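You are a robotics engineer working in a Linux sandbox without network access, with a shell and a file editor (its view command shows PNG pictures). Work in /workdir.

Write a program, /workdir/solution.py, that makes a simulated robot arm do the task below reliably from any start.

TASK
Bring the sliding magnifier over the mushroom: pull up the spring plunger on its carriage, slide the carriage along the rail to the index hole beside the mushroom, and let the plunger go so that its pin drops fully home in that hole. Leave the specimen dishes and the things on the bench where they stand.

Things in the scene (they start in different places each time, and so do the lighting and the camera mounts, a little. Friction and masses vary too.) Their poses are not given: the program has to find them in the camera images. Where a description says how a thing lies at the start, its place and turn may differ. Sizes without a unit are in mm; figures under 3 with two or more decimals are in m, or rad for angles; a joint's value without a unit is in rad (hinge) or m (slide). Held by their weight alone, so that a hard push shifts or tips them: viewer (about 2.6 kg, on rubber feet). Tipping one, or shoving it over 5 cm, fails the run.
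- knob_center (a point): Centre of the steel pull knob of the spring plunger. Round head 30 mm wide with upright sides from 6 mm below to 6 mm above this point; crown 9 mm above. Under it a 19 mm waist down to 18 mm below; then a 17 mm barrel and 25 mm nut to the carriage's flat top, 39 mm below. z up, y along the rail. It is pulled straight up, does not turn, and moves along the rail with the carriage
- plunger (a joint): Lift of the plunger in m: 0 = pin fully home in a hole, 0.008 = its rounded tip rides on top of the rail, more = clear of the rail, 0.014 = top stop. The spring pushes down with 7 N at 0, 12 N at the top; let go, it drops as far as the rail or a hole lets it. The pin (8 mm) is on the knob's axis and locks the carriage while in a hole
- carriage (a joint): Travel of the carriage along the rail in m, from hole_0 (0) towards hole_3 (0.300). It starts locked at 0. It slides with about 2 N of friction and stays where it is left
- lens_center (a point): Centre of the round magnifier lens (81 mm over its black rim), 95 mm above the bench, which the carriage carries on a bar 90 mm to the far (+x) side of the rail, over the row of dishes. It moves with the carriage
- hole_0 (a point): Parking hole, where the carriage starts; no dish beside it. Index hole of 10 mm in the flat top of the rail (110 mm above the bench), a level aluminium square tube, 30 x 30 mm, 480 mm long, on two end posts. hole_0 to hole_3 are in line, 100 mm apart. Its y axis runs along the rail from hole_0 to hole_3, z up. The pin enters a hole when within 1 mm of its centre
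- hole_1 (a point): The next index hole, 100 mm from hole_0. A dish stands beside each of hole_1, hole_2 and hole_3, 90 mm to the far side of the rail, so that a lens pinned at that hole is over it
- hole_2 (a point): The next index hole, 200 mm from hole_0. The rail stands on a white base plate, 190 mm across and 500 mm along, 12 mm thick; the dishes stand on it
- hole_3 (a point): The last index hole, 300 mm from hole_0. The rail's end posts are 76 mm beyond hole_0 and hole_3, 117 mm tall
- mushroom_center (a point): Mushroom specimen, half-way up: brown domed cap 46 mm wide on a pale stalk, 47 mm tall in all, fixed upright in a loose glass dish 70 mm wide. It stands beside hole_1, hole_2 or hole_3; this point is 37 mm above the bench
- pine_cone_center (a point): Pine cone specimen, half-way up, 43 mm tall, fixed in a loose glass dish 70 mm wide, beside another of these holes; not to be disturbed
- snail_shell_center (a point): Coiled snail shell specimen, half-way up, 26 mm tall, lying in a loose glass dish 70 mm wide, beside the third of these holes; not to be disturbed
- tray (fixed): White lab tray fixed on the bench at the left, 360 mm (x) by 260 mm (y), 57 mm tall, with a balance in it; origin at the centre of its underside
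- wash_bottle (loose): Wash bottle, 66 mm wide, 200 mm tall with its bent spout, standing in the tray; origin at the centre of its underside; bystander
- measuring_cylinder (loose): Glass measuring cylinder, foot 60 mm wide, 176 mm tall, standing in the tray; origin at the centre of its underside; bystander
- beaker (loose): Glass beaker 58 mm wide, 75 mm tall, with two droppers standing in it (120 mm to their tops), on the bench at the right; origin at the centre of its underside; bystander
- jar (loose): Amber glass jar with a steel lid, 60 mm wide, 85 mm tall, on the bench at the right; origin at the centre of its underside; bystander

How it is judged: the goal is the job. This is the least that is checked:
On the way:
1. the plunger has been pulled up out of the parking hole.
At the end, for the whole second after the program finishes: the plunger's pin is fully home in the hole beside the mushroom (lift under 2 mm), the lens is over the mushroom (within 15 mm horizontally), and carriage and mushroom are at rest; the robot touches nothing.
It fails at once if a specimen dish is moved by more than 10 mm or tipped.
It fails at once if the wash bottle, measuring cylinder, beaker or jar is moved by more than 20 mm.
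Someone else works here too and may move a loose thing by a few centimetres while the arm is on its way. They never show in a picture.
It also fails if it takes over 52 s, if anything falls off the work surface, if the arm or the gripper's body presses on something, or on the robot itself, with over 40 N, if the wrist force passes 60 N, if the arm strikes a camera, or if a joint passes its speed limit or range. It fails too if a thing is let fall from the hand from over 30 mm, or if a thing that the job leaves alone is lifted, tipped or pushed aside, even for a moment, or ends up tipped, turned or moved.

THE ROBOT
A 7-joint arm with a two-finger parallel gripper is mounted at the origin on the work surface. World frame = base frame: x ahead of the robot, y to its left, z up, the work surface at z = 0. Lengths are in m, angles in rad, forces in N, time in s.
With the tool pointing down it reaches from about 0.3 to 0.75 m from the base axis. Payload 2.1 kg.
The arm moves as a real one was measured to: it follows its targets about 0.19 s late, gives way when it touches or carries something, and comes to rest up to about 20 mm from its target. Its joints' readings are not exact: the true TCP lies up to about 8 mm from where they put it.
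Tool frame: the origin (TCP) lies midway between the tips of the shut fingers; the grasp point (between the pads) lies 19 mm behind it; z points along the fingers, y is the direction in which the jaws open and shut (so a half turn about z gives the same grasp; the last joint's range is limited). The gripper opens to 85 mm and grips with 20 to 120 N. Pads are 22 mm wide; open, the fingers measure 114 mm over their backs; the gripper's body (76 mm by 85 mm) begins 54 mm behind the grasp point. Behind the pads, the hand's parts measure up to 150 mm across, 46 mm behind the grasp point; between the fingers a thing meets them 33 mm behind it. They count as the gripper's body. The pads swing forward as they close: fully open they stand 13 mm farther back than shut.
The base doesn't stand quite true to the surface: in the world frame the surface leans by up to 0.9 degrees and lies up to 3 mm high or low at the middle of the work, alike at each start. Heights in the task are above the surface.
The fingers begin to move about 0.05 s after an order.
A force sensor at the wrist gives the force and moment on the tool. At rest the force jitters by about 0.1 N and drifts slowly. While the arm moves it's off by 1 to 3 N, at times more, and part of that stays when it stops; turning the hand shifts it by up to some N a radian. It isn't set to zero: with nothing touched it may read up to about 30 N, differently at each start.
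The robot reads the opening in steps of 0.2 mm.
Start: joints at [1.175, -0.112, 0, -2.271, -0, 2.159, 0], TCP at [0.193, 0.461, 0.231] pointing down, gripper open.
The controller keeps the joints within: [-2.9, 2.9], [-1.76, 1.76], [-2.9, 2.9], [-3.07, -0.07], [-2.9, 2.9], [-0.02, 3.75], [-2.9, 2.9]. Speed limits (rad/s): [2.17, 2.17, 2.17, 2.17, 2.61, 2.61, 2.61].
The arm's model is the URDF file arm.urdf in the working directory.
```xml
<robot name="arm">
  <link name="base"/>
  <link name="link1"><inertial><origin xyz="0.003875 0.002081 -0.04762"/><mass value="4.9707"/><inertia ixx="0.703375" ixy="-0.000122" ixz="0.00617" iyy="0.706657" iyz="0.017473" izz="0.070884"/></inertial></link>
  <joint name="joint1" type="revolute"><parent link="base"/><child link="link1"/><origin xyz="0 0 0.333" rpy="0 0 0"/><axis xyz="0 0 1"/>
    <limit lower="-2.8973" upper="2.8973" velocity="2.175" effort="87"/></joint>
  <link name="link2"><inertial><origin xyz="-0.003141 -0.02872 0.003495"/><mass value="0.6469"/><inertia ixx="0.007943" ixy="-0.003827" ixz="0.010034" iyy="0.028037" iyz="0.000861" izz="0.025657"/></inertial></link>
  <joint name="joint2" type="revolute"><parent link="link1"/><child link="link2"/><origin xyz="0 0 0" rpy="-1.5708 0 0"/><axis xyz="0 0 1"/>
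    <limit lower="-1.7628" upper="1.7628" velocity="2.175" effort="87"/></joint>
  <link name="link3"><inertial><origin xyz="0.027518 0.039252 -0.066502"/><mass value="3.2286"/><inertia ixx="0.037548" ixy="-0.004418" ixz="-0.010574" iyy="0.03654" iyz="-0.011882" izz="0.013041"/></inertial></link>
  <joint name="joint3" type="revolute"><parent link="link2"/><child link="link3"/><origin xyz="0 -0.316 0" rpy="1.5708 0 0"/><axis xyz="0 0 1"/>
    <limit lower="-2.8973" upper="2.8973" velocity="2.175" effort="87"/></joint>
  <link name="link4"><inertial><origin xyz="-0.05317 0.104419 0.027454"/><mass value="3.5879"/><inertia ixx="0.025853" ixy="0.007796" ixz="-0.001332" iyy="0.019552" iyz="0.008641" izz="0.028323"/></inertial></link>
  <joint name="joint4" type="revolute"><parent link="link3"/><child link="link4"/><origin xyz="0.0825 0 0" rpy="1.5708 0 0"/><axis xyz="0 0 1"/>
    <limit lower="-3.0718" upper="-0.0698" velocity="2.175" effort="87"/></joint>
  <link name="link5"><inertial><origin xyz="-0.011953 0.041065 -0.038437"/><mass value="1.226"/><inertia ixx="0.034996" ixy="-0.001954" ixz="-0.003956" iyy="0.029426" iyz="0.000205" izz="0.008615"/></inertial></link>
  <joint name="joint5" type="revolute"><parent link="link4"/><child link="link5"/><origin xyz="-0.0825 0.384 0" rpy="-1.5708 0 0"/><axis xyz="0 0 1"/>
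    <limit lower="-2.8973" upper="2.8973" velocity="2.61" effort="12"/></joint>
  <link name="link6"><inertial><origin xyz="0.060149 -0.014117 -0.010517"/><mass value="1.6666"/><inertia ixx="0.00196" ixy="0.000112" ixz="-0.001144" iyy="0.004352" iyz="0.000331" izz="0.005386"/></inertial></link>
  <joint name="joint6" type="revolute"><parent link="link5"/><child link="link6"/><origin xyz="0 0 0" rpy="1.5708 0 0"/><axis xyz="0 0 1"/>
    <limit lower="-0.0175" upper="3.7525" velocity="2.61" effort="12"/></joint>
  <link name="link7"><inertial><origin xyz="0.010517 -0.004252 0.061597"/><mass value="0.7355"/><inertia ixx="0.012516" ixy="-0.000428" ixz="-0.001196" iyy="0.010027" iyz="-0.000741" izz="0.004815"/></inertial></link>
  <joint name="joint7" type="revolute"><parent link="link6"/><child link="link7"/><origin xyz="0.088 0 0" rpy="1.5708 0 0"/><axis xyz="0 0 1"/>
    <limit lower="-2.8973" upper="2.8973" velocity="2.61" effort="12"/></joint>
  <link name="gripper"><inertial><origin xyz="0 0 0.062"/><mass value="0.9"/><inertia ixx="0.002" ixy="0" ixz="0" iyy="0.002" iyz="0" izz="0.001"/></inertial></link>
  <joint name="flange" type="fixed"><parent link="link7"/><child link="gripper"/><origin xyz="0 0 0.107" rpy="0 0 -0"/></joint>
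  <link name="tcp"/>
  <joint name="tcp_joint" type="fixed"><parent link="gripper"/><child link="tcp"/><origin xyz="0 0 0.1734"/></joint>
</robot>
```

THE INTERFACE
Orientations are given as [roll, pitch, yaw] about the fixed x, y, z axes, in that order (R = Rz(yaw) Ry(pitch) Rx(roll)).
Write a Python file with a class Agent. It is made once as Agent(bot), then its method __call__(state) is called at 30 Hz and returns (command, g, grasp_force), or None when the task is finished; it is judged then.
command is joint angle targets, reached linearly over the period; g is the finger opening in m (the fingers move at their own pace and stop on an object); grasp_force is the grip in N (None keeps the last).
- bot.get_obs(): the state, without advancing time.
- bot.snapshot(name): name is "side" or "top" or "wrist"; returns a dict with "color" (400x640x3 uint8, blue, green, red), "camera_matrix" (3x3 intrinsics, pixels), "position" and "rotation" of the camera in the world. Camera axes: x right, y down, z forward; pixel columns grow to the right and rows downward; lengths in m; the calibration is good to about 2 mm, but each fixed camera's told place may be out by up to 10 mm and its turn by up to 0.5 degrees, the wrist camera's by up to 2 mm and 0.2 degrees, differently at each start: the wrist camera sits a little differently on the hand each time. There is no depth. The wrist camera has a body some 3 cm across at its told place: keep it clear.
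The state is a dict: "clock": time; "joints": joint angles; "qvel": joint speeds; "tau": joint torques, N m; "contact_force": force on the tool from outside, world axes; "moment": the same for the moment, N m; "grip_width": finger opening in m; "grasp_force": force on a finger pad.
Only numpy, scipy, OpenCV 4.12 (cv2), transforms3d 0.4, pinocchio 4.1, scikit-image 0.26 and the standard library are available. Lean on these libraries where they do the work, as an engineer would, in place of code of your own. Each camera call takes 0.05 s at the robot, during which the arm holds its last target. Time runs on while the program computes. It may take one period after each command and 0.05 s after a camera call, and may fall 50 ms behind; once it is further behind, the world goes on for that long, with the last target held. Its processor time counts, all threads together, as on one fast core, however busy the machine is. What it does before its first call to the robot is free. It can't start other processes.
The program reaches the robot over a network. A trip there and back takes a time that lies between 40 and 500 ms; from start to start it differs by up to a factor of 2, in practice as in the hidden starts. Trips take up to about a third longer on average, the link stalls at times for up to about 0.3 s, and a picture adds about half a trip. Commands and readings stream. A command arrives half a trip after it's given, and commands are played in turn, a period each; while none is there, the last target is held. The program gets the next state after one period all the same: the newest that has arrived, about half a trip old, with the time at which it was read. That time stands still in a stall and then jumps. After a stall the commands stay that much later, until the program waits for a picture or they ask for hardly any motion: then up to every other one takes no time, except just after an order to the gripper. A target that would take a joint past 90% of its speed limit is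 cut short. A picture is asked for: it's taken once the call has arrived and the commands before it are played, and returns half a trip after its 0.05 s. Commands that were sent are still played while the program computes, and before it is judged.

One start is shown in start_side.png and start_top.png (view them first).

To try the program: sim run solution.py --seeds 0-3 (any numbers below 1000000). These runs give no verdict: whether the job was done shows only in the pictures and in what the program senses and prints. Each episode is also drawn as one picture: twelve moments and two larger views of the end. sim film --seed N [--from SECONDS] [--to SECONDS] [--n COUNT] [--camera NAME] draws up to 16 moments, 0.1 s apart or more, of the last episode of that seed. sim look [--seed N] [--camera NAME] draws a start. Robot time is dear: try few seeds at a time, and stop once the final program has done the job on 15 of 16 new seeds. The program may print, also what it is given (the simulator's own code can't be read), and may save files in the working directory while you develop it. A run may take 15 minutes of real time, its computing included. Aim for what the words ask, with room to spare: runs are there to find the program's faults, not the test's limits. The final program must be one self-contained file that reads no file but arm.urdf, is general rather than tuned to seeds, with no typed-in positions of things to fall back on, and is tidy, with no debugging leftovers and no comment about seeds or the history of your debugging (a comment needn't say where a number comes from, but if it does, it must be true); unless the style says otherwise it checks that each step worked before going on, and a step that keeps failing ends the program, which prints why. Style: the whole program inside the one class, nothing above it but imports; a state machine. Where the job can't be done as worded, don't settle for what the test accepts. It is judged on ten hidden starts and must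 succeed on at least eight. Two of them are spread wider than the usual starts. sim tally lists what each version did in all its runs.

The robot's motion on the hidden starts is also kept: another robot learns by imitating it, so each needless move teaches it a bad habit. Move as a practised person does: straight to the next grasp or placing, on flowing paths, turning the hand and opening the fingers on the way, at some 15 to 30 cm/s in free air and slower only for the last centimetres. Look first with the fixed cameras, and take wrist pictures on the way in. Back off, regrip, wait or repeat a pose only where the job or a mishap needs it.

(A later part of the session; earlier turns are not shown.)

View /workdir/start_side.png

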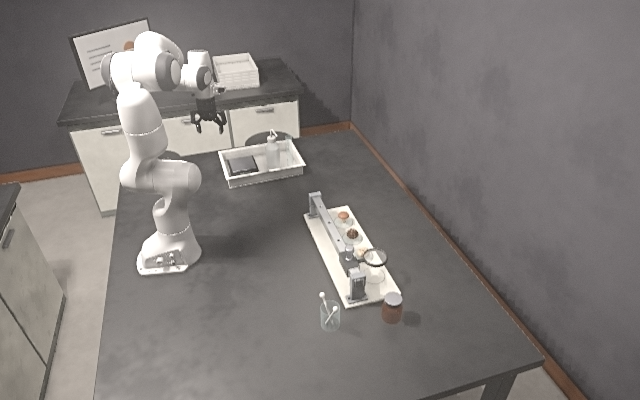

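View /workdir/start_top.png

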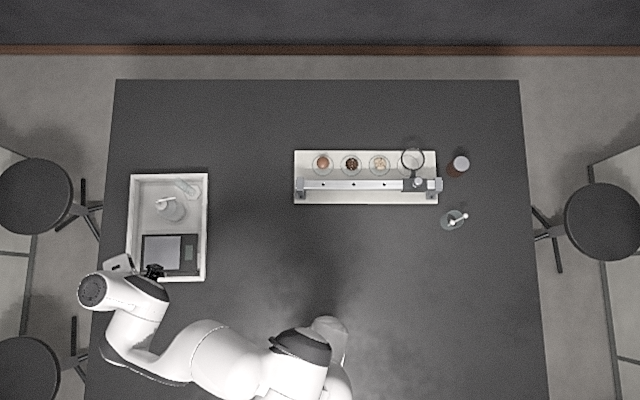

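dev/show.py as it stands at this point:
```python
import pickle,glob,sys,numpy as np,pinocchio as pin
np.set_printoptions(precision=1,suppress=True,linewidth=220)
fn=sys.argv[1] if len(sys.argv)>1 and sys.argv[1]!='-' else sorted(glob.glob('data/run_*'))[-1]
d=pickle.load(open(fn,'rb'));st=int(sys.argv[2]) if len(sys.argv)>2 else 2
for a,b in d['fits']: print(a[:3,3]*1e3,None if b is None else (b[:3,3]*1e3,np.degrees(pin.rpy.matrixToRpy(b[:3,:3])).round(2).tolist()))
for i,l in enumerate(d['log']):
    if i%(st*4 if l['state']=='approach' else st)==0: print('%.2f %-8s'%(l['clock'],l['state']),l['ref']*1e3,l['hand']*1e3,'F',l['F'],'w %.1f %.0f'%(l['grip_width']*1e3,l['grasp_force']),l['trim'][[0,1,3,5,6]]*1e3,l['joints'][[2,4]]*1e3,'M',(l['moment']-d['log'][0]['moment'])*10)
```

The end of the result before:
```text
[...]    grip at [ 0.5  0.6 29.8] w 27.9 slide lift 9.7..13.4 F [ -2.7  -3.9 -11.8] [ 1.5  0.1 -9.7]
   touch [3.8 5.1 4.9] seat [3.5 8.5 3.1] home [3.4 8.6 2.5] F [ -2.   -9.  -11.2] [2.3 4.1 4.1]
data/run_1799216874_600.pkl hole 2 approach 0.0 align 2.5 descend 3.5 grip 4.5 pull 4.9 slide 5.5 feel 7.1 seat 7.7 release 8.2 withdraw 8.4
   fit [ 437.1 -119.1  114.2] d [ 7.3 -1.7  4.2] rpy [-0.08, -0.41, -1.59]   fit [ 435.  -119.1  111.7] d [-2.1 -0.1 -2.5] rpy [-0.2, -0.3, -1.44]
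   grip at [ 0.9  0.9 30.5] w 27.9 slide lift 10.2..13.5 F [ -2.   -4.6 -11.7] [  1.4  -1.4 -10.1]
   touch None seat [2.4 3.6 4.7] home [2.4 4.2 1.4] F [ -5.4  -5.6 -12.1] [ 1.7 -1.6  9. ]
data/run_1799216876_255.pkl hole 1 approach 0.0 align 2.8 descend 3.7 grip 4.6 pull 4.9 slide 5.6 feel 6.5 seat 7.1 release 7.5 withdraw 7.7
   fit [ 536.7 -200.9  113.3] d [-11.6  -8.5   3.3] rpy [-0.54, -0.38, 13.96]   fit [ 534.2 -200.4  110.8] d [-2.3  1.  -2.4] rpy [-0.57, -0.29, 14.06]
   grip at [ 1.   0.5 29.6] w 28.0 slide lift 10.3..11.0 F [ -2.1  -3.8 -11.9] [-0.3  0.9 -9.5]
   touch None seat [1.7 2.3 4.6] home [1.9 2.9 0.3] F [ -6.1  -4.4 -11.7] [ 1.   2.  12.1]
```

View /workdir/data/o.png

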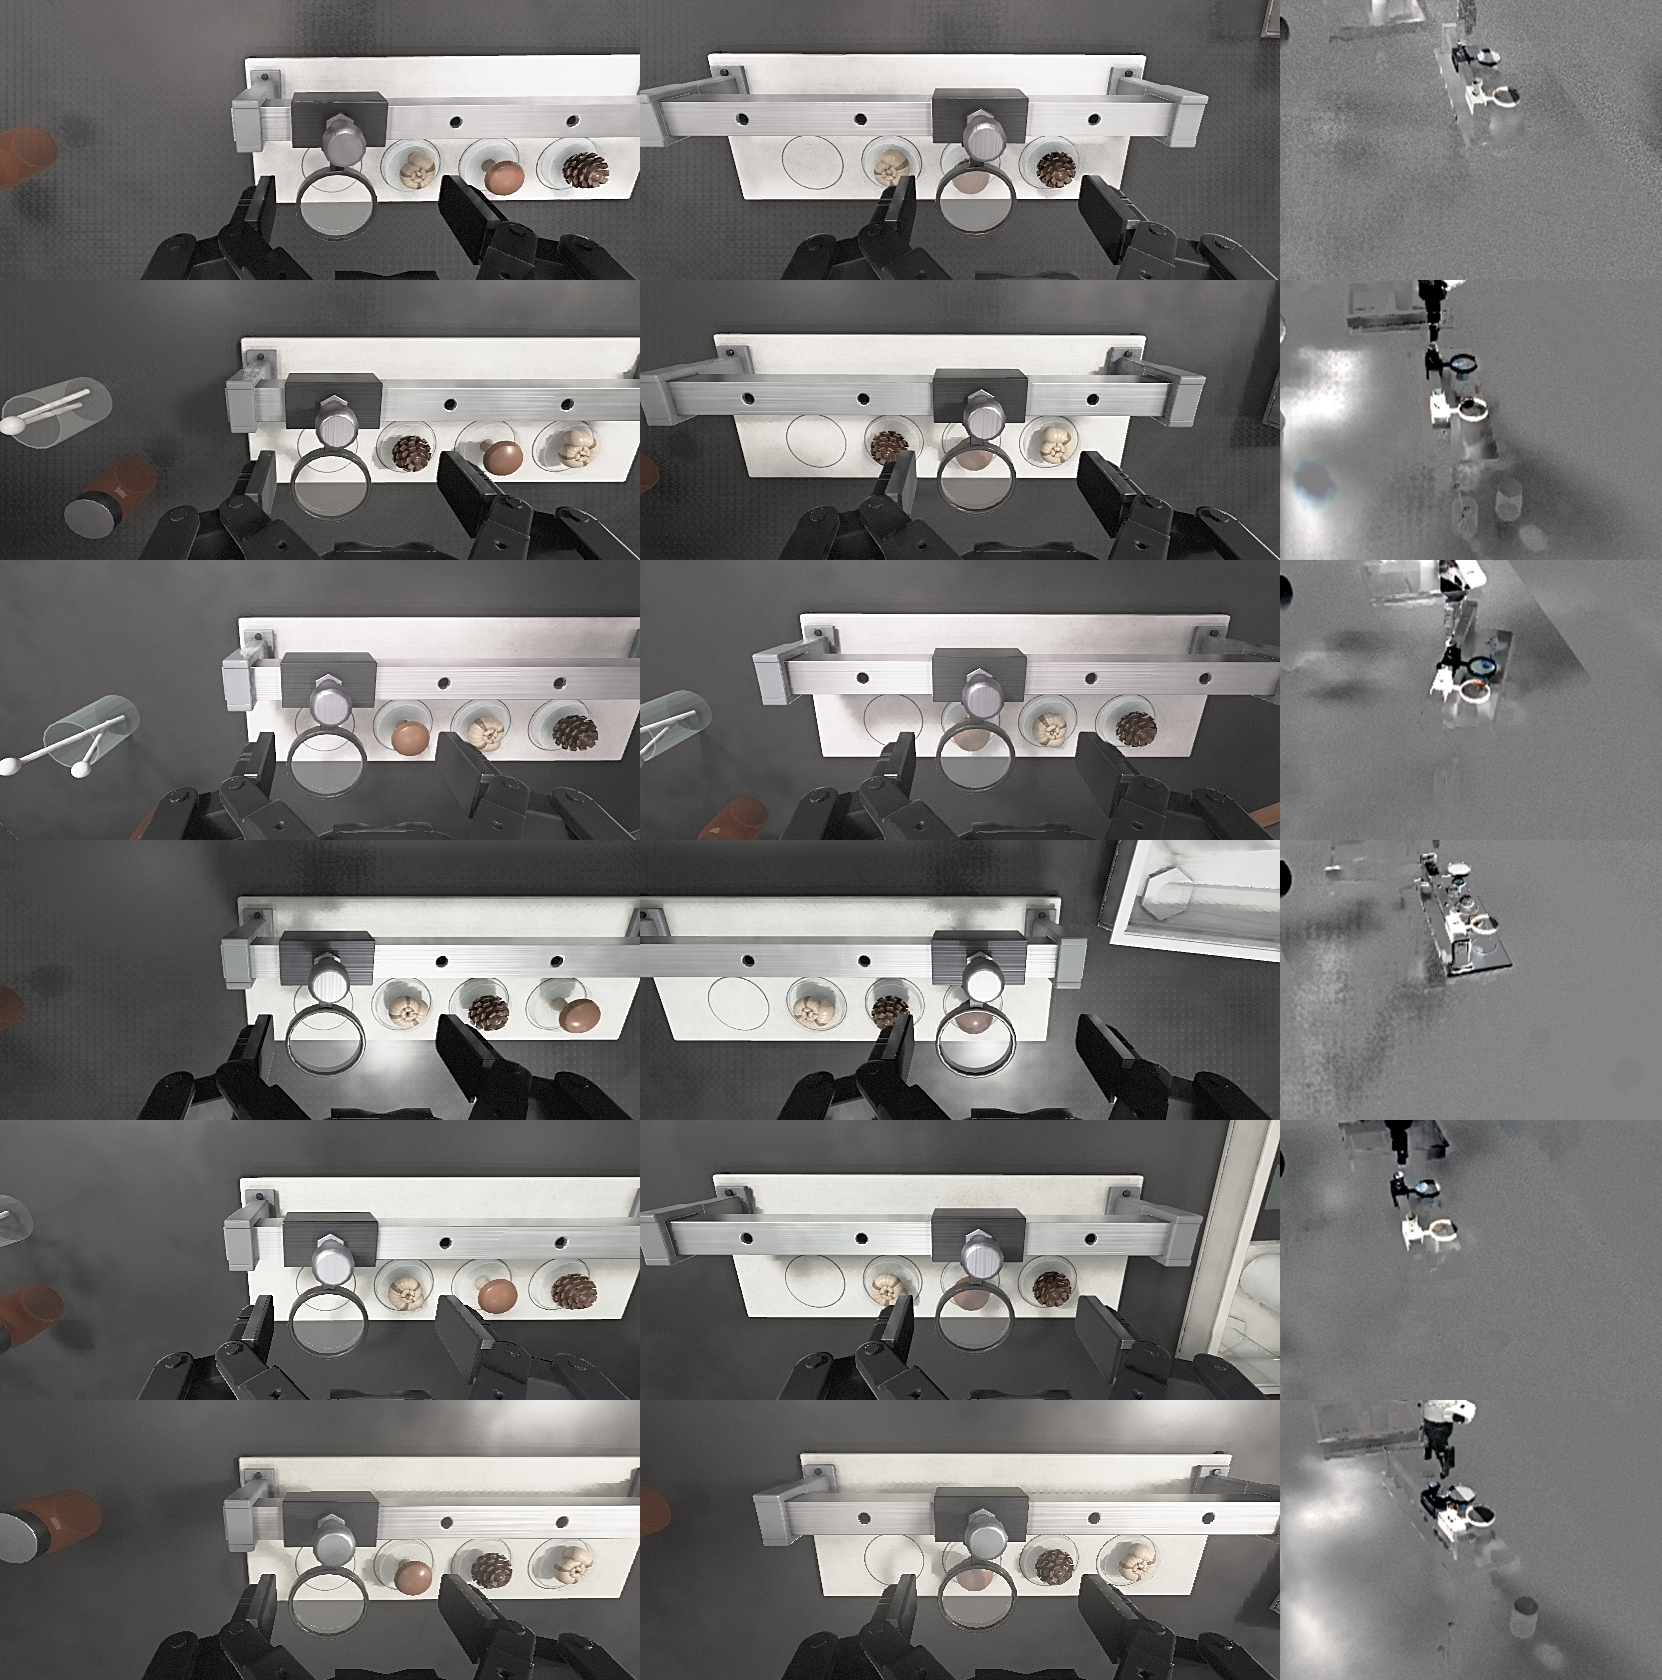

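```bash
cd /workdir; python dev/show.py data/run_1799216846_188.pkl 2 | grep -E "feel|seat|release" | cut -c1-100; echo;  python dev/show.py data/run_1799216834_775.pkl 2 | grep -E "descend|grip|pull|slide|feel|seat" | cut -c1-140; echo; python dev/show.py data/run_1799216837_264.pkl 1 | grep -E "feel|seat|release" | cut -c1-100
```

```text
7.42 feel     [  0.  288.3  41.8] [  3.5 264.5  43.3] F [  1.1  -2.6 -11.2] w 27.9 45 [-0.8  5.   6.
7.49 feel     [ -0.  292.6  41.6] [  3.6 275.1  43.3] F [  0.9  -2.5 -11. ] w 27.9 45 [-0.8  5.2  6.
7.55 feel     [  0.  295.5  41.1] [  3.7 282.3  43.3] F [  1.1  -2.1 -10.6] w 27.9 45 [-0.8  5.5  7.
7.62 feel     [  0.  297.5  39.8] [  3.8 289.5  43.3] F [  1.1  -1.5 -10.6] w 27.9 45 [-0.8  5.7  7.
7.69 feel     [  0.  298.9  37.9] [  3.8 294.   43.2] F [  1.3  -0.7 -10.8] w 27.9 45 [-0.8  6.   7.
7.76 feel     [  0.  299.9  35.6] [  3.8 296.9  42.7] F [  1.1  -1.2 -10.5] w 27.9 45 [-0.8  6.2  8.
7.82 feel     [  0.  300.8  33.6] [  3.8 298.6  41.7] F [  1.5  -1.4 -10.1] w 27.9 45 [-0.8  6.5  8.
7.89 feel     [ -0.  301.7  32.3] [  3.8 299.9  39.8] F [ 1.5 -1.6 -8.3] w 27.9 46 [ -0.8   6.6   9.
7.96 feel     [  0.  302.6  31.7] [  3.7 301.3  38.6] F [ 1.  -1.3 -7.3] w 27.9 45 [ -0.8   6.7   9.
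8.03 feel     [  0.  303.5  31.5] [  3.7 303.   36.9] F [ 2.  -2.2 -7.9] w 27.9 45 [ -0.8   6.8   9.
8.08 feel     [  0.  304.4  31.5] [  3.7 304.3  35.5] F [ 2.3 -2.1 -7.8] w 27.9 45 [ -0.8   6.9   9.
8.16 feel     [  0.  305.4  31.5] [  3.8 305.2  34.6] F [ 1.1 -4.1 -6.1] w 27.9 46 [ -0.8   7.    9.
8.22 feel     [  0.  306.3  31.5] [  3.8 305.1  34.5] F [ 0.2 -5.  -6. ] w 27.9 46 [ -0.8   7.    9.
8.29 feel     [  0.  307.2  31.5] [  3.8 305.2  34.5] F [ 0.4 -5.1 -6.2] w 27.9 46 [ -0.8   7.    9.
8.36 feel     [  0.  308.2  31.5] [  3.8 305.2  34.4] F [ 0.6 -5.3 -6. ] w 27.9 46 [ -0.8   7.    9.
8.43 feel     [ -0.  309.1  31.5] [  3.8 305.2  34.4] F [ 0.7 -5.6 -5.9] w 27.9 46 [ -0.8   7.1  10.
8.48 feel     [ -0.  310.   31.5] [  3.8 305.3  34.4] F [ 0.6 -6.1 -5.7] w 27.9 46 [ -0.8   7.1  10.
8.56 feel     [  0.  311.   31.5] [  3.8 305.3  34.4] F [ 0.6 -6.6 -5.7] w 27.9 46 [ -0.8   7.1  10.
8.62 feel     [  0.  311.9  31.5] [  3.8 305.3  34.4] F [ 0.7 -6.9 -5.6] w 27.9 46 [ -0.8   7.1  10.
8.69 feel     [  0.  312.8  31.5] [  3.8 305.4  34.4] F [ 0.7 -7.4 -5.6] w 27.9 46 [ -0.8   7.1  10.
8.76 feel     [  0.  313.8  31.5] [  3.8 305.5  34.4] F [ 0.7 -8.  -5.5] w 27.9 46 [ -0.8   7.1  10.
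8.82 feel     [ -0.  314.7  31.5] [  3.8 305.5  34.4] F [ 0.6 -8.5 -5.4] w 27.9 46 [ -0.8   7.    9.
8.89 feel     [ -0.  315.6  31.5] [  3.8 305.6  34.4] F [ 0.3 -8.9 -5.2] w 27.9 46 [ -0.8   6.9   9.
8.96 feel     [  0.  316.6  31.5] [  3.8 305.8  34.4] F [ 0.3 -8.9 -5.4] w 27.9 46 [ -0.8   6.8   9.
9.03 feel     [ -0.  317.5  31.5] [  3.7 306.5  34.4] F [ 0.7 -8.3 -5.7] w 27.9 46 [ -0.8   6.8   9.
9.09 feel     [ -0.  318.3  31.5] [  3.7 307.5  34.4] F [ 0.8 -8.1 -5.8] w 27.9 46 [ -0.8   6.7   9.
9.16 feel     [  0.  318.8  31.5] [  3.6 308.8  34.5] F [ 1.  -8.1 -6. ] w 27.9 46 [ -0.8   6.7   9.
9.22 feel     [ -0.  318.9  31.5] [  3.6 310.1  34.5] F [ 1.  -7.8 -5.9] w 27.9 46 [ -0.8   6.6   9.
9.28 feel     [  0.  318.6  31.5] [  3.5 311.1  34.5] F [ 0.8 -7.8 -5.9] w 27.9 46 [ -0.8   6.6   9.
9.35 feel     [  0.  317.8  31.5] [  3.4 312.   34.5] F [ 1.  -7.4 -5.8] w 27.9 46 [ -0.8   6.6   9.
9.43 feel     [  0.  316.9  31.5] [  3.5 311.7  34.5] F [ 0.5 -5.4 -6. ] w 27.9 46 [ -0.8   6.6   9.
9.49 feel     [  0.  316.   31.5] [  3.6 311.3  34.4] F [-0.9 -1.8 -5.7] w 27.9 46 [ -0.8   6.6   9.
9.56 feel     [  0.  315.   31.5] [  3.4 311.   34.1] F [ 0.4  0.5 -6.4] w 27.9 46 [ -0.8   6.6   9.
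9.62 feel     [  0.  314.1  31.5] [  3.4 310.9  34.1] F [ 1.1  1.6 -7. ] w 27.9 46 [ -0.8   6.6   9.
9.69 feel     [  0.  313.2  31.5] [  3.4 310.8  34. ] F [ 1.2  2.  -7.1] w 27.9 46 [ -0.8   6.6   9.
9.76 feel     [  0.  312.2  31.5] [  3.4 310.6  33.9] F [ 1.3  2.2 -7.2] w 27.9 46 [ -0.8   6.5   8.
9.82 feel     [  0.  311.3  31.5] [  3.4 310.3  33.8] F [ 1.2  2.2 -7.3] w 27.9 46 [-0.8  6.5  8.8 -
9.88 feel     [  0.  310.4  31.5] [  3.4 309.7  33.5] F [ 1.2  2.3 -7.1] w 27.9 46 [-0.8  6.4  8.7 -
9.96 feel     [  0.  309.4  31.5] [  3.4 308.8  33.2] F [ 1.1  2.1 -6.9] w 27.9 46 [-0.8  6.3  8.5 -
10.03 seat     [  3.5 308.5  31.4] [  3.5 308.4  33.1] F [ 0.4  3.3 -6.3] w 27.9 46 [-0.8  6.3  8.3 
10.09 seat     [  3.5 308.5  31.1] [  3.5 308.4  33.1] F [ 0.   3.9 -6.1] w 27.9 46 [-0.8  6.3  8.  
10.16 seat     [  3.5 308.5  30.4] [  3.5 308.4  33.1] F [-0.1  3.9 -6. ] w 27.9 46 [-0.8  6.3  7.7 
10.22 seat     [  3.5 308.5  29.5] [  3.5 308.7  33.1] F [-0.8  2.2 -6. ] w 27.9 46 [-0.8  6.4  7.5 
10.28 seat     [  3.5 308.5  28.7] [  3.5 308.7  33.1] F [-0.8  1.  -6. ] w 27.9 46 [-0.8  6.4  7.3 
10.36 release  [  3.4 308.7  32.6] [  3.4 308.7  32.6] F [-1.2  0.8 -2.9] w 27.9 46 [-0.8  6.3  7.  
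10.43 release  [  3.4 308.7  32.6] [  3.4 308.6  32.5] F [-1.9  0.5  3.3] w 27.9 47 [-0.8  6.2  6.8 
10.49 release  [  3.4 308.7  32.6] [  3.4 308.6  32.5] F [-1.9  0.4  4. ] w 27.9 47 [-0.8  6.1  6.6 

3.69 descend  [ 1.7  0.9 74.6] [-0.1  9.3 90.6] F [0. 0. 0.] w 85.0 0 [-11.   10.5   7.3   1.8  -8.3] [-0.9 -0. ] M [-1.6  0.3 -1.8]
3.90 descend  [ 1.6  0.4 69.9] [ 2.2 -5.9 75.8] F [ 0.3 -0.1 -0.8] w 85.0 0 [-10.5  10.2   6.5   2.6  -8.1] [-0.9 -0. ] M [-2.4  0.3 -1.7]
3.97 descend  [ 1.3  0.3 64.9] [ 2.5 -7.2 72.8] F [ 0.8  0.1 -0.9] w 81.6 0 [-9.8  9.7  5.6  3.4 -7.7] [-0.9 -0. ] M [-2.   0.5 -1.8]
4.03 descend  [ 0.9  0.2 59.8] [ 3.1 -7.2 70. ] F [0.7 0.1 0.1] w 72.8 0 [-9.2  9.1  4.6  4.1 -7.4] [-0.7  0. ] M [-1.5 -0.  -1.7]
4.10 descend  [ 0.4  0.1 54.6] [ 3.  -7.1 65.8] F [ 0.5 -0.1  0.3] w 63.4 0 [-8.6  8.6  3.8  4.7 -7. ] [-0.7  0. ] M [-1.6  0.2 -1.8]
4.17 descend  [ 0.1  0.  49.6] [ 2.4 -6.9 60.6] F [0.6 0.2 0.1] w 58.1 0 [-8.   8.1  3.   5.2 -6.7] [-0.7 -0. ] M [-1.6  0.3 -1.7]
4.23 descend  [ 0.   0.  44.8] [ 1.7 -6.7 54.9] F [ 0.8  0.5 -0. ] w 58.1 0 [-7.4  7.6  2.2  5.7 -6.4] [-0.7 -0. ] M [-1.5  0.4 -1.7]
4.30 descend  [ 0.  -0.  40.3] [ 1.1 -6.4 49.1] F [0.6 0.6 0.3] w 58.1 0 [-6.9  7.2  1.6  6.1 -6.2] [-0.7  0. ] M [-1.5  0.6 -1.6]
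4.37 descend  [ 0.  -0.  36.2] [ 0.7 -6.  43.6] F [0.5 0.9 0.1] w 58.1 0 [-6.3  6.9  1.   6.6 -5.9] [-0.7 -0. ] M [-1.5  0.5 -1.6]
4.43 descend  [ 0. -0. 33.] [ 0.6 -5.6 38.6] F [ 0.6  0.9 -0.2] w 58.1 0 [-5.9  6.5  0.4  7.  -5.7] [-0.7  0. ] M [-1.5  0.5 -1.6]
4.49 grip     [ 0.  -0.  31.1] [ 0.6 -5.2 34.6] F [0. 0. 0.] w 58.1 0 [-5.4  6.2 -0.1  7.5 -5.5] [-0.7  0. ] M [-1.5  0.3 -1.7]
4.57 grip     [ 0.  -0.  30.2] [ 0.6 -4.8 30.4] F [0. 0. 0.] w 58.1 0 [-5.   5.9 -0.7  7.9 -5.3] [-0.7  0. ] M [-1.5  0.5 -1.6]
4.63 grip     [ 0. -0. 30.] [ 0.6 -4.5 27.8] F [0. 0. 0.] w 52.2 0 [-4.6  5.5 -1.1  8.1 -5. ] [-0.7 -0. ] M [-1.5  0.3 -1.6]
4.70 grip     [ 0. -0. 30.] [ 0.5 -4.2 26.6] F [-0.2  0.6  1.2] w 42.4 2 [-4.3  5.  -1.4  8.  -4.8] [-0.7 -0. ] M [ 6.1  1.1 -1.6]
4.77 grip     [ 0. -0. 30.] [ 1.1 -1.  27.5] F [-2.1  5.   4.9] w 32.3 3 [-4.1  4.6 -1.6  8.  -4.7] [1.3 4.8] M [16.7 11.3 -1.1]
4.83 pull     [ 0.  -0.  30.1] [-0.3  1.  30.1] F [-1.7  1.   2.5] w 28.0 45 [-4.1  4.5 -1.7  8.1 -4.7] [2.3 4.7] M [-6.7 -1.6 -1.3]
4.90 pull     [ 0.  -0.  30.5] [-0.2  1.  30. ] F [0.7 0.5 0.9] w 28.0 45 [-4.1  4.5 -1.8  8.1 -4.7] [2.2 4.7] M [ 1.5 -1.2 -1.6]
4.97 pull     [ 0.  -0.  31.7] [-0.2  1.  30. ] F [0.7 1.4 1.3] w 28.0 45 [-4.1  4.4 -1.9  8.2 -4.7] [2.2 4.7] M [ 1.  -1.2 -1.5]
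5.03 pull     [ 0.  -0.  33.9] [-0.2  1.  30. ] F [0.7 1.4 1.2] w 28.0 45 [-4.1  4.4 -1.9  8.3 -4.7] [2.2 4.7] M [ 0.6 -1.1 -1.6]
5.10 pull     [ 0.  -0.  36.7] [-0.1  1.  30.4] F [ 1.   1.3 -1.9] w 28.0 45 [-4.1  4.4 -2.   8.3 -4.7] [2.2 4.7] M [ 0.2 -3.2 -1.6]
5.16 pull     [ 0.  -0.  39.2] [ 0.1  1.  30.6] F [ 0.6  1.5 -7.6] w 28.0 45 [-4.1  4.4 -2.   8.3 -4.7] [2.2 4.7] M [ 1.2  0.9 -1.5]
5.23 pull     [ 0.  -0.  40.8] [ 0.2  1.  31.5] F [-0.8  1.6 -8.6] w 28.0 45 [-4.1  4.4 -2.   8.3 -4.7] [2.2 4.7] M [ 1.2  2.7 -1.5]
5.30 pull     [ 0.  -0.  41.6] [ 0.2  1.  33.2] F [-1.2  1.5 -9.3] w 28.0 45 [-4.1  4.4 -2.   8.4 -4.7] [2.2 4.7] M [ 0.2  3.8 -1.5]
5.37 pull     [ 0.  -0.  41.8] [ 0.2  1.  35.3] F [-1.5  1.  -9.6] w 27.9 45 [-4.1  4.3 -2.1  8.5 -4.7] [2.2 4.7] M [-1.   4.4 -1.5]
5.43 pull     [ 0.  -0.  41.8] [ 0.2  1.  36.8] F [-1.4  0.6 -9.7] w 27.9 45 [-4.1  4.2 -2.3  8.7 -4.7] [2.2 4.7] M [-2.   4.4 -1.5]
5.50 slide    [-0.   0.1 41.8] [ 0.2  1.  37.5] F [-1.5  0.5 -9.8] w 27.9 45 [-4.1  4.1 -2.4  8.8 -4.7] [2.2 4.7] M [-2.   5.4 -1.4]
5.57 slide    [ 0.   0.4 41.8] [ 0.2  1.  37.5] F [-2.1  0.5 -9.8] w 27.9 45 [-4.1  3.9 -2.4  8.7 -4.7] [2.2 4.7] M [-1.8  5.7 -1.4]
5.63 slide    [ 0.   1.7 41.8] [ 0.2  1.  37.5] F [-2.2  0.5 -9.9] w 27.9 45 [-4.1  3.6 -2.4  8.5 -4.7] [2.2 4.7] M [-1.9  5.7 -1.4]
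5.70 slide    [ 0.   4.5 41.8] [ 0.2  1.  37.5] F [-2.2  0.5 -9.9] w 27.9 45 [-4.1  3.2 -2.4  8.2 -4.7] [2.2 4.7] M [-1.9  5.5 -1.4]
5.77 slide    [-0.   9.6 41.8] [ 0.3  1.2 37.6] F [ -2.3  -0.3 -10.1] w 27.9 45 [-4.1  2.9 -2.3  7.8 -4.7] [2.2 4.7] M [-7.8  6.4 -1.3]
5.83 slide    [ 0.  16.9 41.8] [ 0.3  1.8 37.6] F [ -2.3  -2.2 -10.3] w 27.9 45 [-4.1  2.5 -2.3  7.5 -4.7] [2.2 4.7] M [-9.2  5.5 -1.4]
5.90 slide    [ 0.  25.8 41.8] [ 0.3  4.  37.9] F [ -1.9  -2.8 -10.5] w 27.9 45 [-4.1  2.1 -2.3  7.3 -4.7] [2.2 4.7] M [-10.6   5.4  -1.4]
5.97 slide    [ 0.  35.5 41.8] [ 0.3  8.2 38.4] F [-2.1 -3.9 -9.6] w 27.9 45 [-4.1  1.7 -2.3  7.1 -4.7] [2.2 4.7] M [-10.9   5.6  -1.2]
6.03 slide    [ 0.  45.5 41.8] [ 0.4 15.2 39. ] F [ -1.7  -3.5 -10.5] w 27.9 45 [-4.1  1.4 -2.4  7.  -4.7] [2.2 4.7] M [-11.5   3.8  -1.2]
6.10 slide    [ 0.  55.5 41.8] [ 0.5 24.4 39.2] F [ -1.7  -3.7 -10.3] w 27.9 45 [-4.1  1.1 -2.5  6.9 -4.7] [2.2 4.7] M [-11.2   3.8  -1.3]
6.17 slide    [ 0.  65.5 41.8] [ 0.7 35.  39.3] F [ -1.7  -3.2 -10.4] w 27.9 45 [-4.1  0.8 -2.6  6.9 -4.7] [2.2 4.7] M [-10.5   3.7  -1.3]
6.23 slide    [-0.  75.5 41.8] [ 0.8 45.7 39.4] F [ -1.8  -2.4 -10.1] w 27.9 45 [-4.1  0.5 -2.7  6.9 -4.7] [2.2 4.7] M [-10.1   3.3  -1.3]
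6.30 slide    [ 0.  85.5 41.8] [ 1.  56.3 39.5] F [-1.4 -2.4 -9.9] w 27.9 45 [-4.1  0.3 -2.9  7.  -4.7] [2.2 4.7] M [-9.8  3.  -1.4]
6.37 slide    [ 0.  95.5 41.8] [ 1.1 66.6 39.6] F [ -1.2  -2.5 -10.7] w 27.9 45 [-4.1 -0.  -3.   7.  -4.7] [2.2 4.7] M [-9.8  2.2 -1.4]
6.43 slide    [ -0.  105.5  41.8] [ 1.1 76.6 39.6] F [ -0.   -2.1 -10.8] w 27.9 45 [-4.1 -0.3 -3.1  7.  -4.7] [2.2 4.7] M [-10.2  -3.4  -1.5
6.49 slide    [ -0.  115.5  41.8] [ 1.1 85.3 39.9] F [  1.6  -2.2 -11.2] w 27.9 45 [-4.1 -0.5 -3.2  7.  -4.7] [2.2 4.7] M [-10.2  -5.5  -1.4
6.57 slide    [  0.  125.5  41.8] [ 1.4 96.4 40.6] F [  1.2  -2.8 -11.2] w 27.9 45 [-4.1 -0.7 -3.3  6.9 -4.7] [2.2 4.7] M [-9.9 -1.8 -1.5]
6.63 slide    [ -0.  135.5  41.8] [  1.5 106.3  41.2] F [  0.7  -3.7 -11.6] w 27.9 45 [-4.1 -0.7 -3.2  6.8 -4.7] [2.2 4.7] M [-10.   -2.8  -
6.70 slide    [  0.  145.5  41.8] [  1.7 116.3  42. ] F [  1.   -2.9 -12. ] w 27.9 45 [-4.1 -0.7 -3.1  6.6 -4.7] [2.2 4.7] M [-10.1  -3.3  -
6.77 slide    [  0.  155.5  41.8] [  1.9 126.2  42.8] F [  1.6  -2.1 -12. ] w 27.9 45 [-4.1 -0.5 -2.8  6.4 -4.7] [2.2 4.7] M [-10.   -2.7  -
6.83 slide    [  0.  165.3  41.8] [  2.  135.   43.1] F [  1.8  -2.6 -11.2] w 27.9 45 [-4.1 -0.2 -2.5  6.1 -4.7] [2.2 4.7] M [-10.1  -2.7  -
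6.89 slide    [  0.  174.5  41.8] [  2.2 145.   43.1] F [  1.3  -3.2 -11. ] w 27.9 45 [-4.1  0.2 -2.1  5.6 -4.7] [2.2 4.7] M [-9.9 -0.8 -1.5
6.97 slide    [ -0.  182.3  41.8] [  2.4 156.3  43. ] F [  0.8  -2.9 -10.4] w 27.9 45 [-4.1  0.5 -1.6  5.1 -4.7] [2.2 4.7] M [-9.8 -0.8 -1.5
7.03 feel     [ -0.  188.3  41.8] [  2.5 166.2  42.8] F [  0.4  -2.4 -10.5] w 27.9 45 [-4.1  0.9 -1.1  4.4 -4.7] [2.2 4.7] M [-9.4 -0.9 -1.6
7.10 feel     [ -0.  192.6  41.6] [  2.6 175.4  42.6] F [  0.3  -1.6 -10.5] w 27.9 45 [-4.1  1.2 -0.4  3.5 -4.7] [2.2 4.7] M [-8.5 -1.  -1.5
7.17 feel     [  0.  195.5  41.1] [  2.7 183.1  42.6] F [  0.6  -1.6 -10.5] w 27.9 45 [-4.1  1.6  0.3  2.7 -4.7] [2.2 4.7] M [-7.7 -1.2 -1.6
7.23 feel     [  0.  197.5  39.8] [  2.8 188.9  42.6] F [  0.9  -1.5 -11. ] w 27.9 45 [-4.1  1.9  0.9  1.8 -4.7] [2.2 4.7] M [-7.2 -1.2 -1.6
7.30 feel     [  0.  198.9  37.9] [  2.8 192.9  42.5] F [  0.7  -1.2 -10.5] w 27.9 45 [-4.1  2.3  1.6  0.9 -4.7] [2.2 4.7] M [-7.2 -1.1 -1.7
7.37 feel     [ -0.  199.9  35.6] [  2.8 195.4  41.9] F [ 0.8 -1.3 -9.9] w 27.9 45 [-4.1  2.6  2.3  0.1 -4.8] [2.2 4.7] M [-7.3 -1.9 -1.6]
7.43 feel     [  0.  200.8  33.6] [  2.8 197.   40.6] F [ 1.5 -1.4 -9.5] w 27.9 45 [-4.1  2.9  2.8 -0.6 -4.8] [2.2 4.7] M [-7.5 -3.6 -1.6]
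7.50 feel     [  0.  201.7  32.3] [  2.9 198.   39.2] F [ 0.6 -2.5 -6.6] w 27.9 46 [-4.1  3.2  3.3 -1.2 -4.8] [2.2 4.7] M [-9.9  6.  -1.4]
7.57 feel     [  0.  202.6  31.7] [  2.8 198.6  39. ] F [-0.8 -3.1 -5.1] w 27.9 46 [-4.1  3.4  3.7 -1.7 -4.8] [2.2 4.7] M [-8.2 -0.3 -1.5]
7.62 feel     [  0.  203.5  31.5] [  2.6 199.8  38.5] F [ 1.6 -2.4 -7.5] w 27.9 45 [-4.1  3.6  4.  -2.1 -4.8] [2.2 4.7] M [-6.9 -7.1 -1.7]
7.70 seat     [  2.7 202.   31.5] [  2.7 202.   36.9] F [ 3.1 -1.7 -8.6] w 27.9 45 [-4.1  3.9  4.2 -2.2 -4.8] [2.2 4.7] M [-7.8 -7.  -1.9]
7.77 seat     [  2.7 202.   31.3] [  2.7 203.8  35.2] F [ 2.8 -2.  -7.8] w 27.9 45 [-4.1  4.3  4.2 -1.9 -4.8] [2.2 4.7] M [-8.5 -5.5 -1.8]
7.83 seat     [  2.7 202.   30.8] [  2.9 204.3  34.3] F [ 1.1 -4.2 -5.9] w 27.9 46 [-4.1  4.5  4.1 -1.7 -4.8] [2.  4.7] M [-12.2   0.9  -1.5
7.90 seat     [  2.7 202.   29.9] [  2.9 203.7  34.1] F [-0.1 -1.9 -6. ] w 27.9 45 [-4.1  4.7  4.1 -1.5 -4.8] [1.1 4.7] M [ 0.6  1.4 -1.8]
7.97 seat     [  2.7 202.   29. ] [  2.8 203.6  33.5] F [-0.   0.5 -6.6] w 27.9 45 [-4.1  4.9  4.  -1.2 -4.8] [1.  4.7] M [-0.2 -0.8 -1.6]
8.03 seat     [  2.7 202.   28.4] [  2.8 203.5  32. ] F [ 0.3  0.5 -6. ] w 27.9 46 [-4.1  4.9  3.9 -1.  -4.8] [1.  4.7] M [ 0.1 -1.4 -1.6]

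7.16 feel     [ -0.  188.3  41.8] [  2.2 166.   43.8] F [  0.8  -3.4 -10.9] w 27.9 45 [-0.2 -0.3 -1.
7.20 feel     [  0.  190.6  41.8] [  2.3 171.9  43.8] F [  0.6  -2.9 -10.7] w 27.9 45 [-0.2 -0.2 -0.
7.23 feel     [  0.  192.6  41.6] [  2.3 176.3  43.8] F [  0.7  -2.5 -10.6] w 27.9 45 [-0.2 -0.1 -0.
7.27 feel     [ -0.  194.2  41.4] [  2.4 180.3  43.8] F [  1.1  -2.4 -10.5] w 27.9 45 [-0.2  0.  -0.
7.29 feel     [  0.  195.5  41.1] [  2.4 183.1  43.8] F [  1.5  -2.5 -10.5] w 27.9 45 [-0.2  0.2 -0.
7.33 feel     [ -0.  196.6  40.5] [  2.4 186.4  43.8] F [  1.5  -2.2 -10.3] w 27.9 45 [-0.2  0.3  0.
7.36 feel     [ -0.  197.5  39.8] [  2.5 189.2  43.8] F [  1.2  -1.9 -10.3] w 27.9 45 [-0.2  0.5  0.
7.40 feel     [ -0.  198.3  38.9] [  2.5 192.   43.7] F [  1.3  -2.  -10.2] w 27.9 45 [-0.2  0.6  0.
7.42 feel     [  0.  198.9  37.9] [  2.5 193.4  43.6] F [  1.4  -2.2 -10.3] w 27.9 45 [-0.2  0.8  0.
7.46 feel     [  0.  199.4  36.7] [  2.5 194.9  43.4] F [  1.6  -2.4 -10.3] w 27.9 45 [-0.2  0.9  1.
7.49 feel     [  0.  199.9  35.6] [  2.5 196.2  43.1] F [  1.8  -2.1 -10.2] w 27.9 45 [-0.2  1.   1.
7.53 feel     [  0.  200.3  34.5] [  2.4 197.1  42.6] F [  2.   -2.  -10.1] w 27.9 45 [-0.2  1.1  1.
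7.56 feel     [ -0.  200.8  33.6] [  2.4 197.9  42. ] F [ 2.1 -1.9 -9.8] w 27.9 45 [-0.2  1.3  1.8 -
7.60 feel     [  0.  201.2  32.9] [  2.3 198.7  41. ] F [ 2.2 -2.2 -9.6] w 27.9 45 [-0.2  1.3  1.9 -
7.63 feel     [  0.  201.7  32.3] [  2.4 199.2  40.1] F [ 2.2 -2.3 -9.4] w 27.9 45 [-0.2  1.4  2.  -
7.67 feel     [ -0.  202.1  31.9] [  2.5 199.8  39. ] F [ 1.4 -2.5 -8. ] w 27.9 46 [-0.2  1.4  2.1 -
7.70 feel     [  0.  202.6  31.7] [  2.5 200.6  38.2] F [ 0.7 -2.5 -7.3] w 27.9 45 [-0.2  1.5  2.2 -
7.72 feel     [  0.  203.   31.6] [  2.5 201.4  37.6] F [ 0.5 -2.5 -7.2] w 27.9 45 [-0.2  1.5  2.3 -
7.77 feel     [  0.  203.5  31.5] [  2.5 202.7  36.5] F [ 0.9 -2.3 -8.1] w 27.9 45 [-0.2  1.6  2.4 -
7.79 feel     [  0.  204.   31.5] [  2.5 203.5  35.8] F [ 1.1 -2.3 -8.1] w 27.9 45 [-0.2  1.7  2.5 -
7.83 seat     [  2.5 204.6  31.5] [  2.5 204.6  35. ] F [ 1.1 -2.5 -7.5] w 27.9 46 [-0.2  1.9  2.5 -
7.86 seat     [  2.5 204.6  31.4] [  2.4 205.1  34.7] F [ 1.3 -4.  -6.6] w 27.9 46 [-0.2  2.1  2.5 -
7.90 seat     [  2.5 204.6  31.3] [  2.5 205.   34.6] F [ 1.3 -4.7 -6.3] w 27.9 46 [-0.2  2.3  2.6 -
7.92 seat     [  2.5 204.6  31.1] [  2.5 205.   34.6] F [ 1.2 -5.3 -6.3] w 27.9 46 [-0.2  2.5  2.6 -
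7.96 seat     [  2.5 204.6  30.8] [  2.5 205.   34.6] F [ 0.9 -4.7 -6.8] w 27.9 46 [-0.2  2.7  2.6 -
7.99 seat     [  2.5 204.6  30.4] [  2.5 205.   34.6] F [ 0.8 -4.8 -6.7] w 27.9 46 [-0.2  2.8  2.6 -
8.03 seat     [  2.5 204.6  29.9] [  2.5 204.7  34.5] F [ 0.6 -3.5 -6.3] w 27.9 46 [-0.2  3.   2.6 -
8.06 seat     [  2.5 204.6  29.5] [  2.5 204.6  34.5] F [ 0.5 -2.3 -5.9] w 27.9 46 [-0.2  3.2  2.7 -
8.10 seat     [  2.5 204.6  29. ] [  2.5 204.6  34.3] F [ 0.5 -1.1 -5.5] w 27.9 46 [-0.2  3.4  2.7 -
8.13 seat     [  2.5 204.6  28.7] [  2.5 204.6  34.1] F [ 0.5 -1.1 -5.3] w 27.9 46 [-0.2  3.5  2.7 -
8.17 seat     [  2.5 204.6  28.4] [  2.4 204.6  33.5] F [ 0.8 -1.3 -4.8] w 27.9 46 [-0.2  3.7  2.7 -
8.19 seat     [  2.5 204.6  28.2] [  2.3 204.6  32.8] F [ 1.1 -1.4 -4.3] w 27.9 46 [-0.2  3.7  2.7 -
8.23 release  [  2.6 204.6  31.5] [  2.6 204.6  31.5] F [-0.8 -1.9  3.8] w 27.9 48 [-0.2  3.7  2.7 -
8.27 release  [  2.6 204.6  31.5] [  2.7 204.6  31.8] F [-3.  -2.3  7.8] w 27.9 47 [-0.2  3.8  2.7 -
8.30 release  [  2.6 204.6  31.5] [  2.6 204.6  31.7] F [-5.3 -2.6 12.1] w 27.9 47 [-0.2  3.8  2.7 -
8.32 release  [  2.6 204.6  31.5] [  2.6 204.6  31.7] F [-5.4 -2.5  8.7] w 27.9 47 [-0.2  3.8  2.7 -
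8.36 release  [  2.6 204.6  31.5] [  2.6 204.6  31.7] F [-4.9 -2.4  7.7] w 28.5 27 [-0.2  3.8  2.7 -
```

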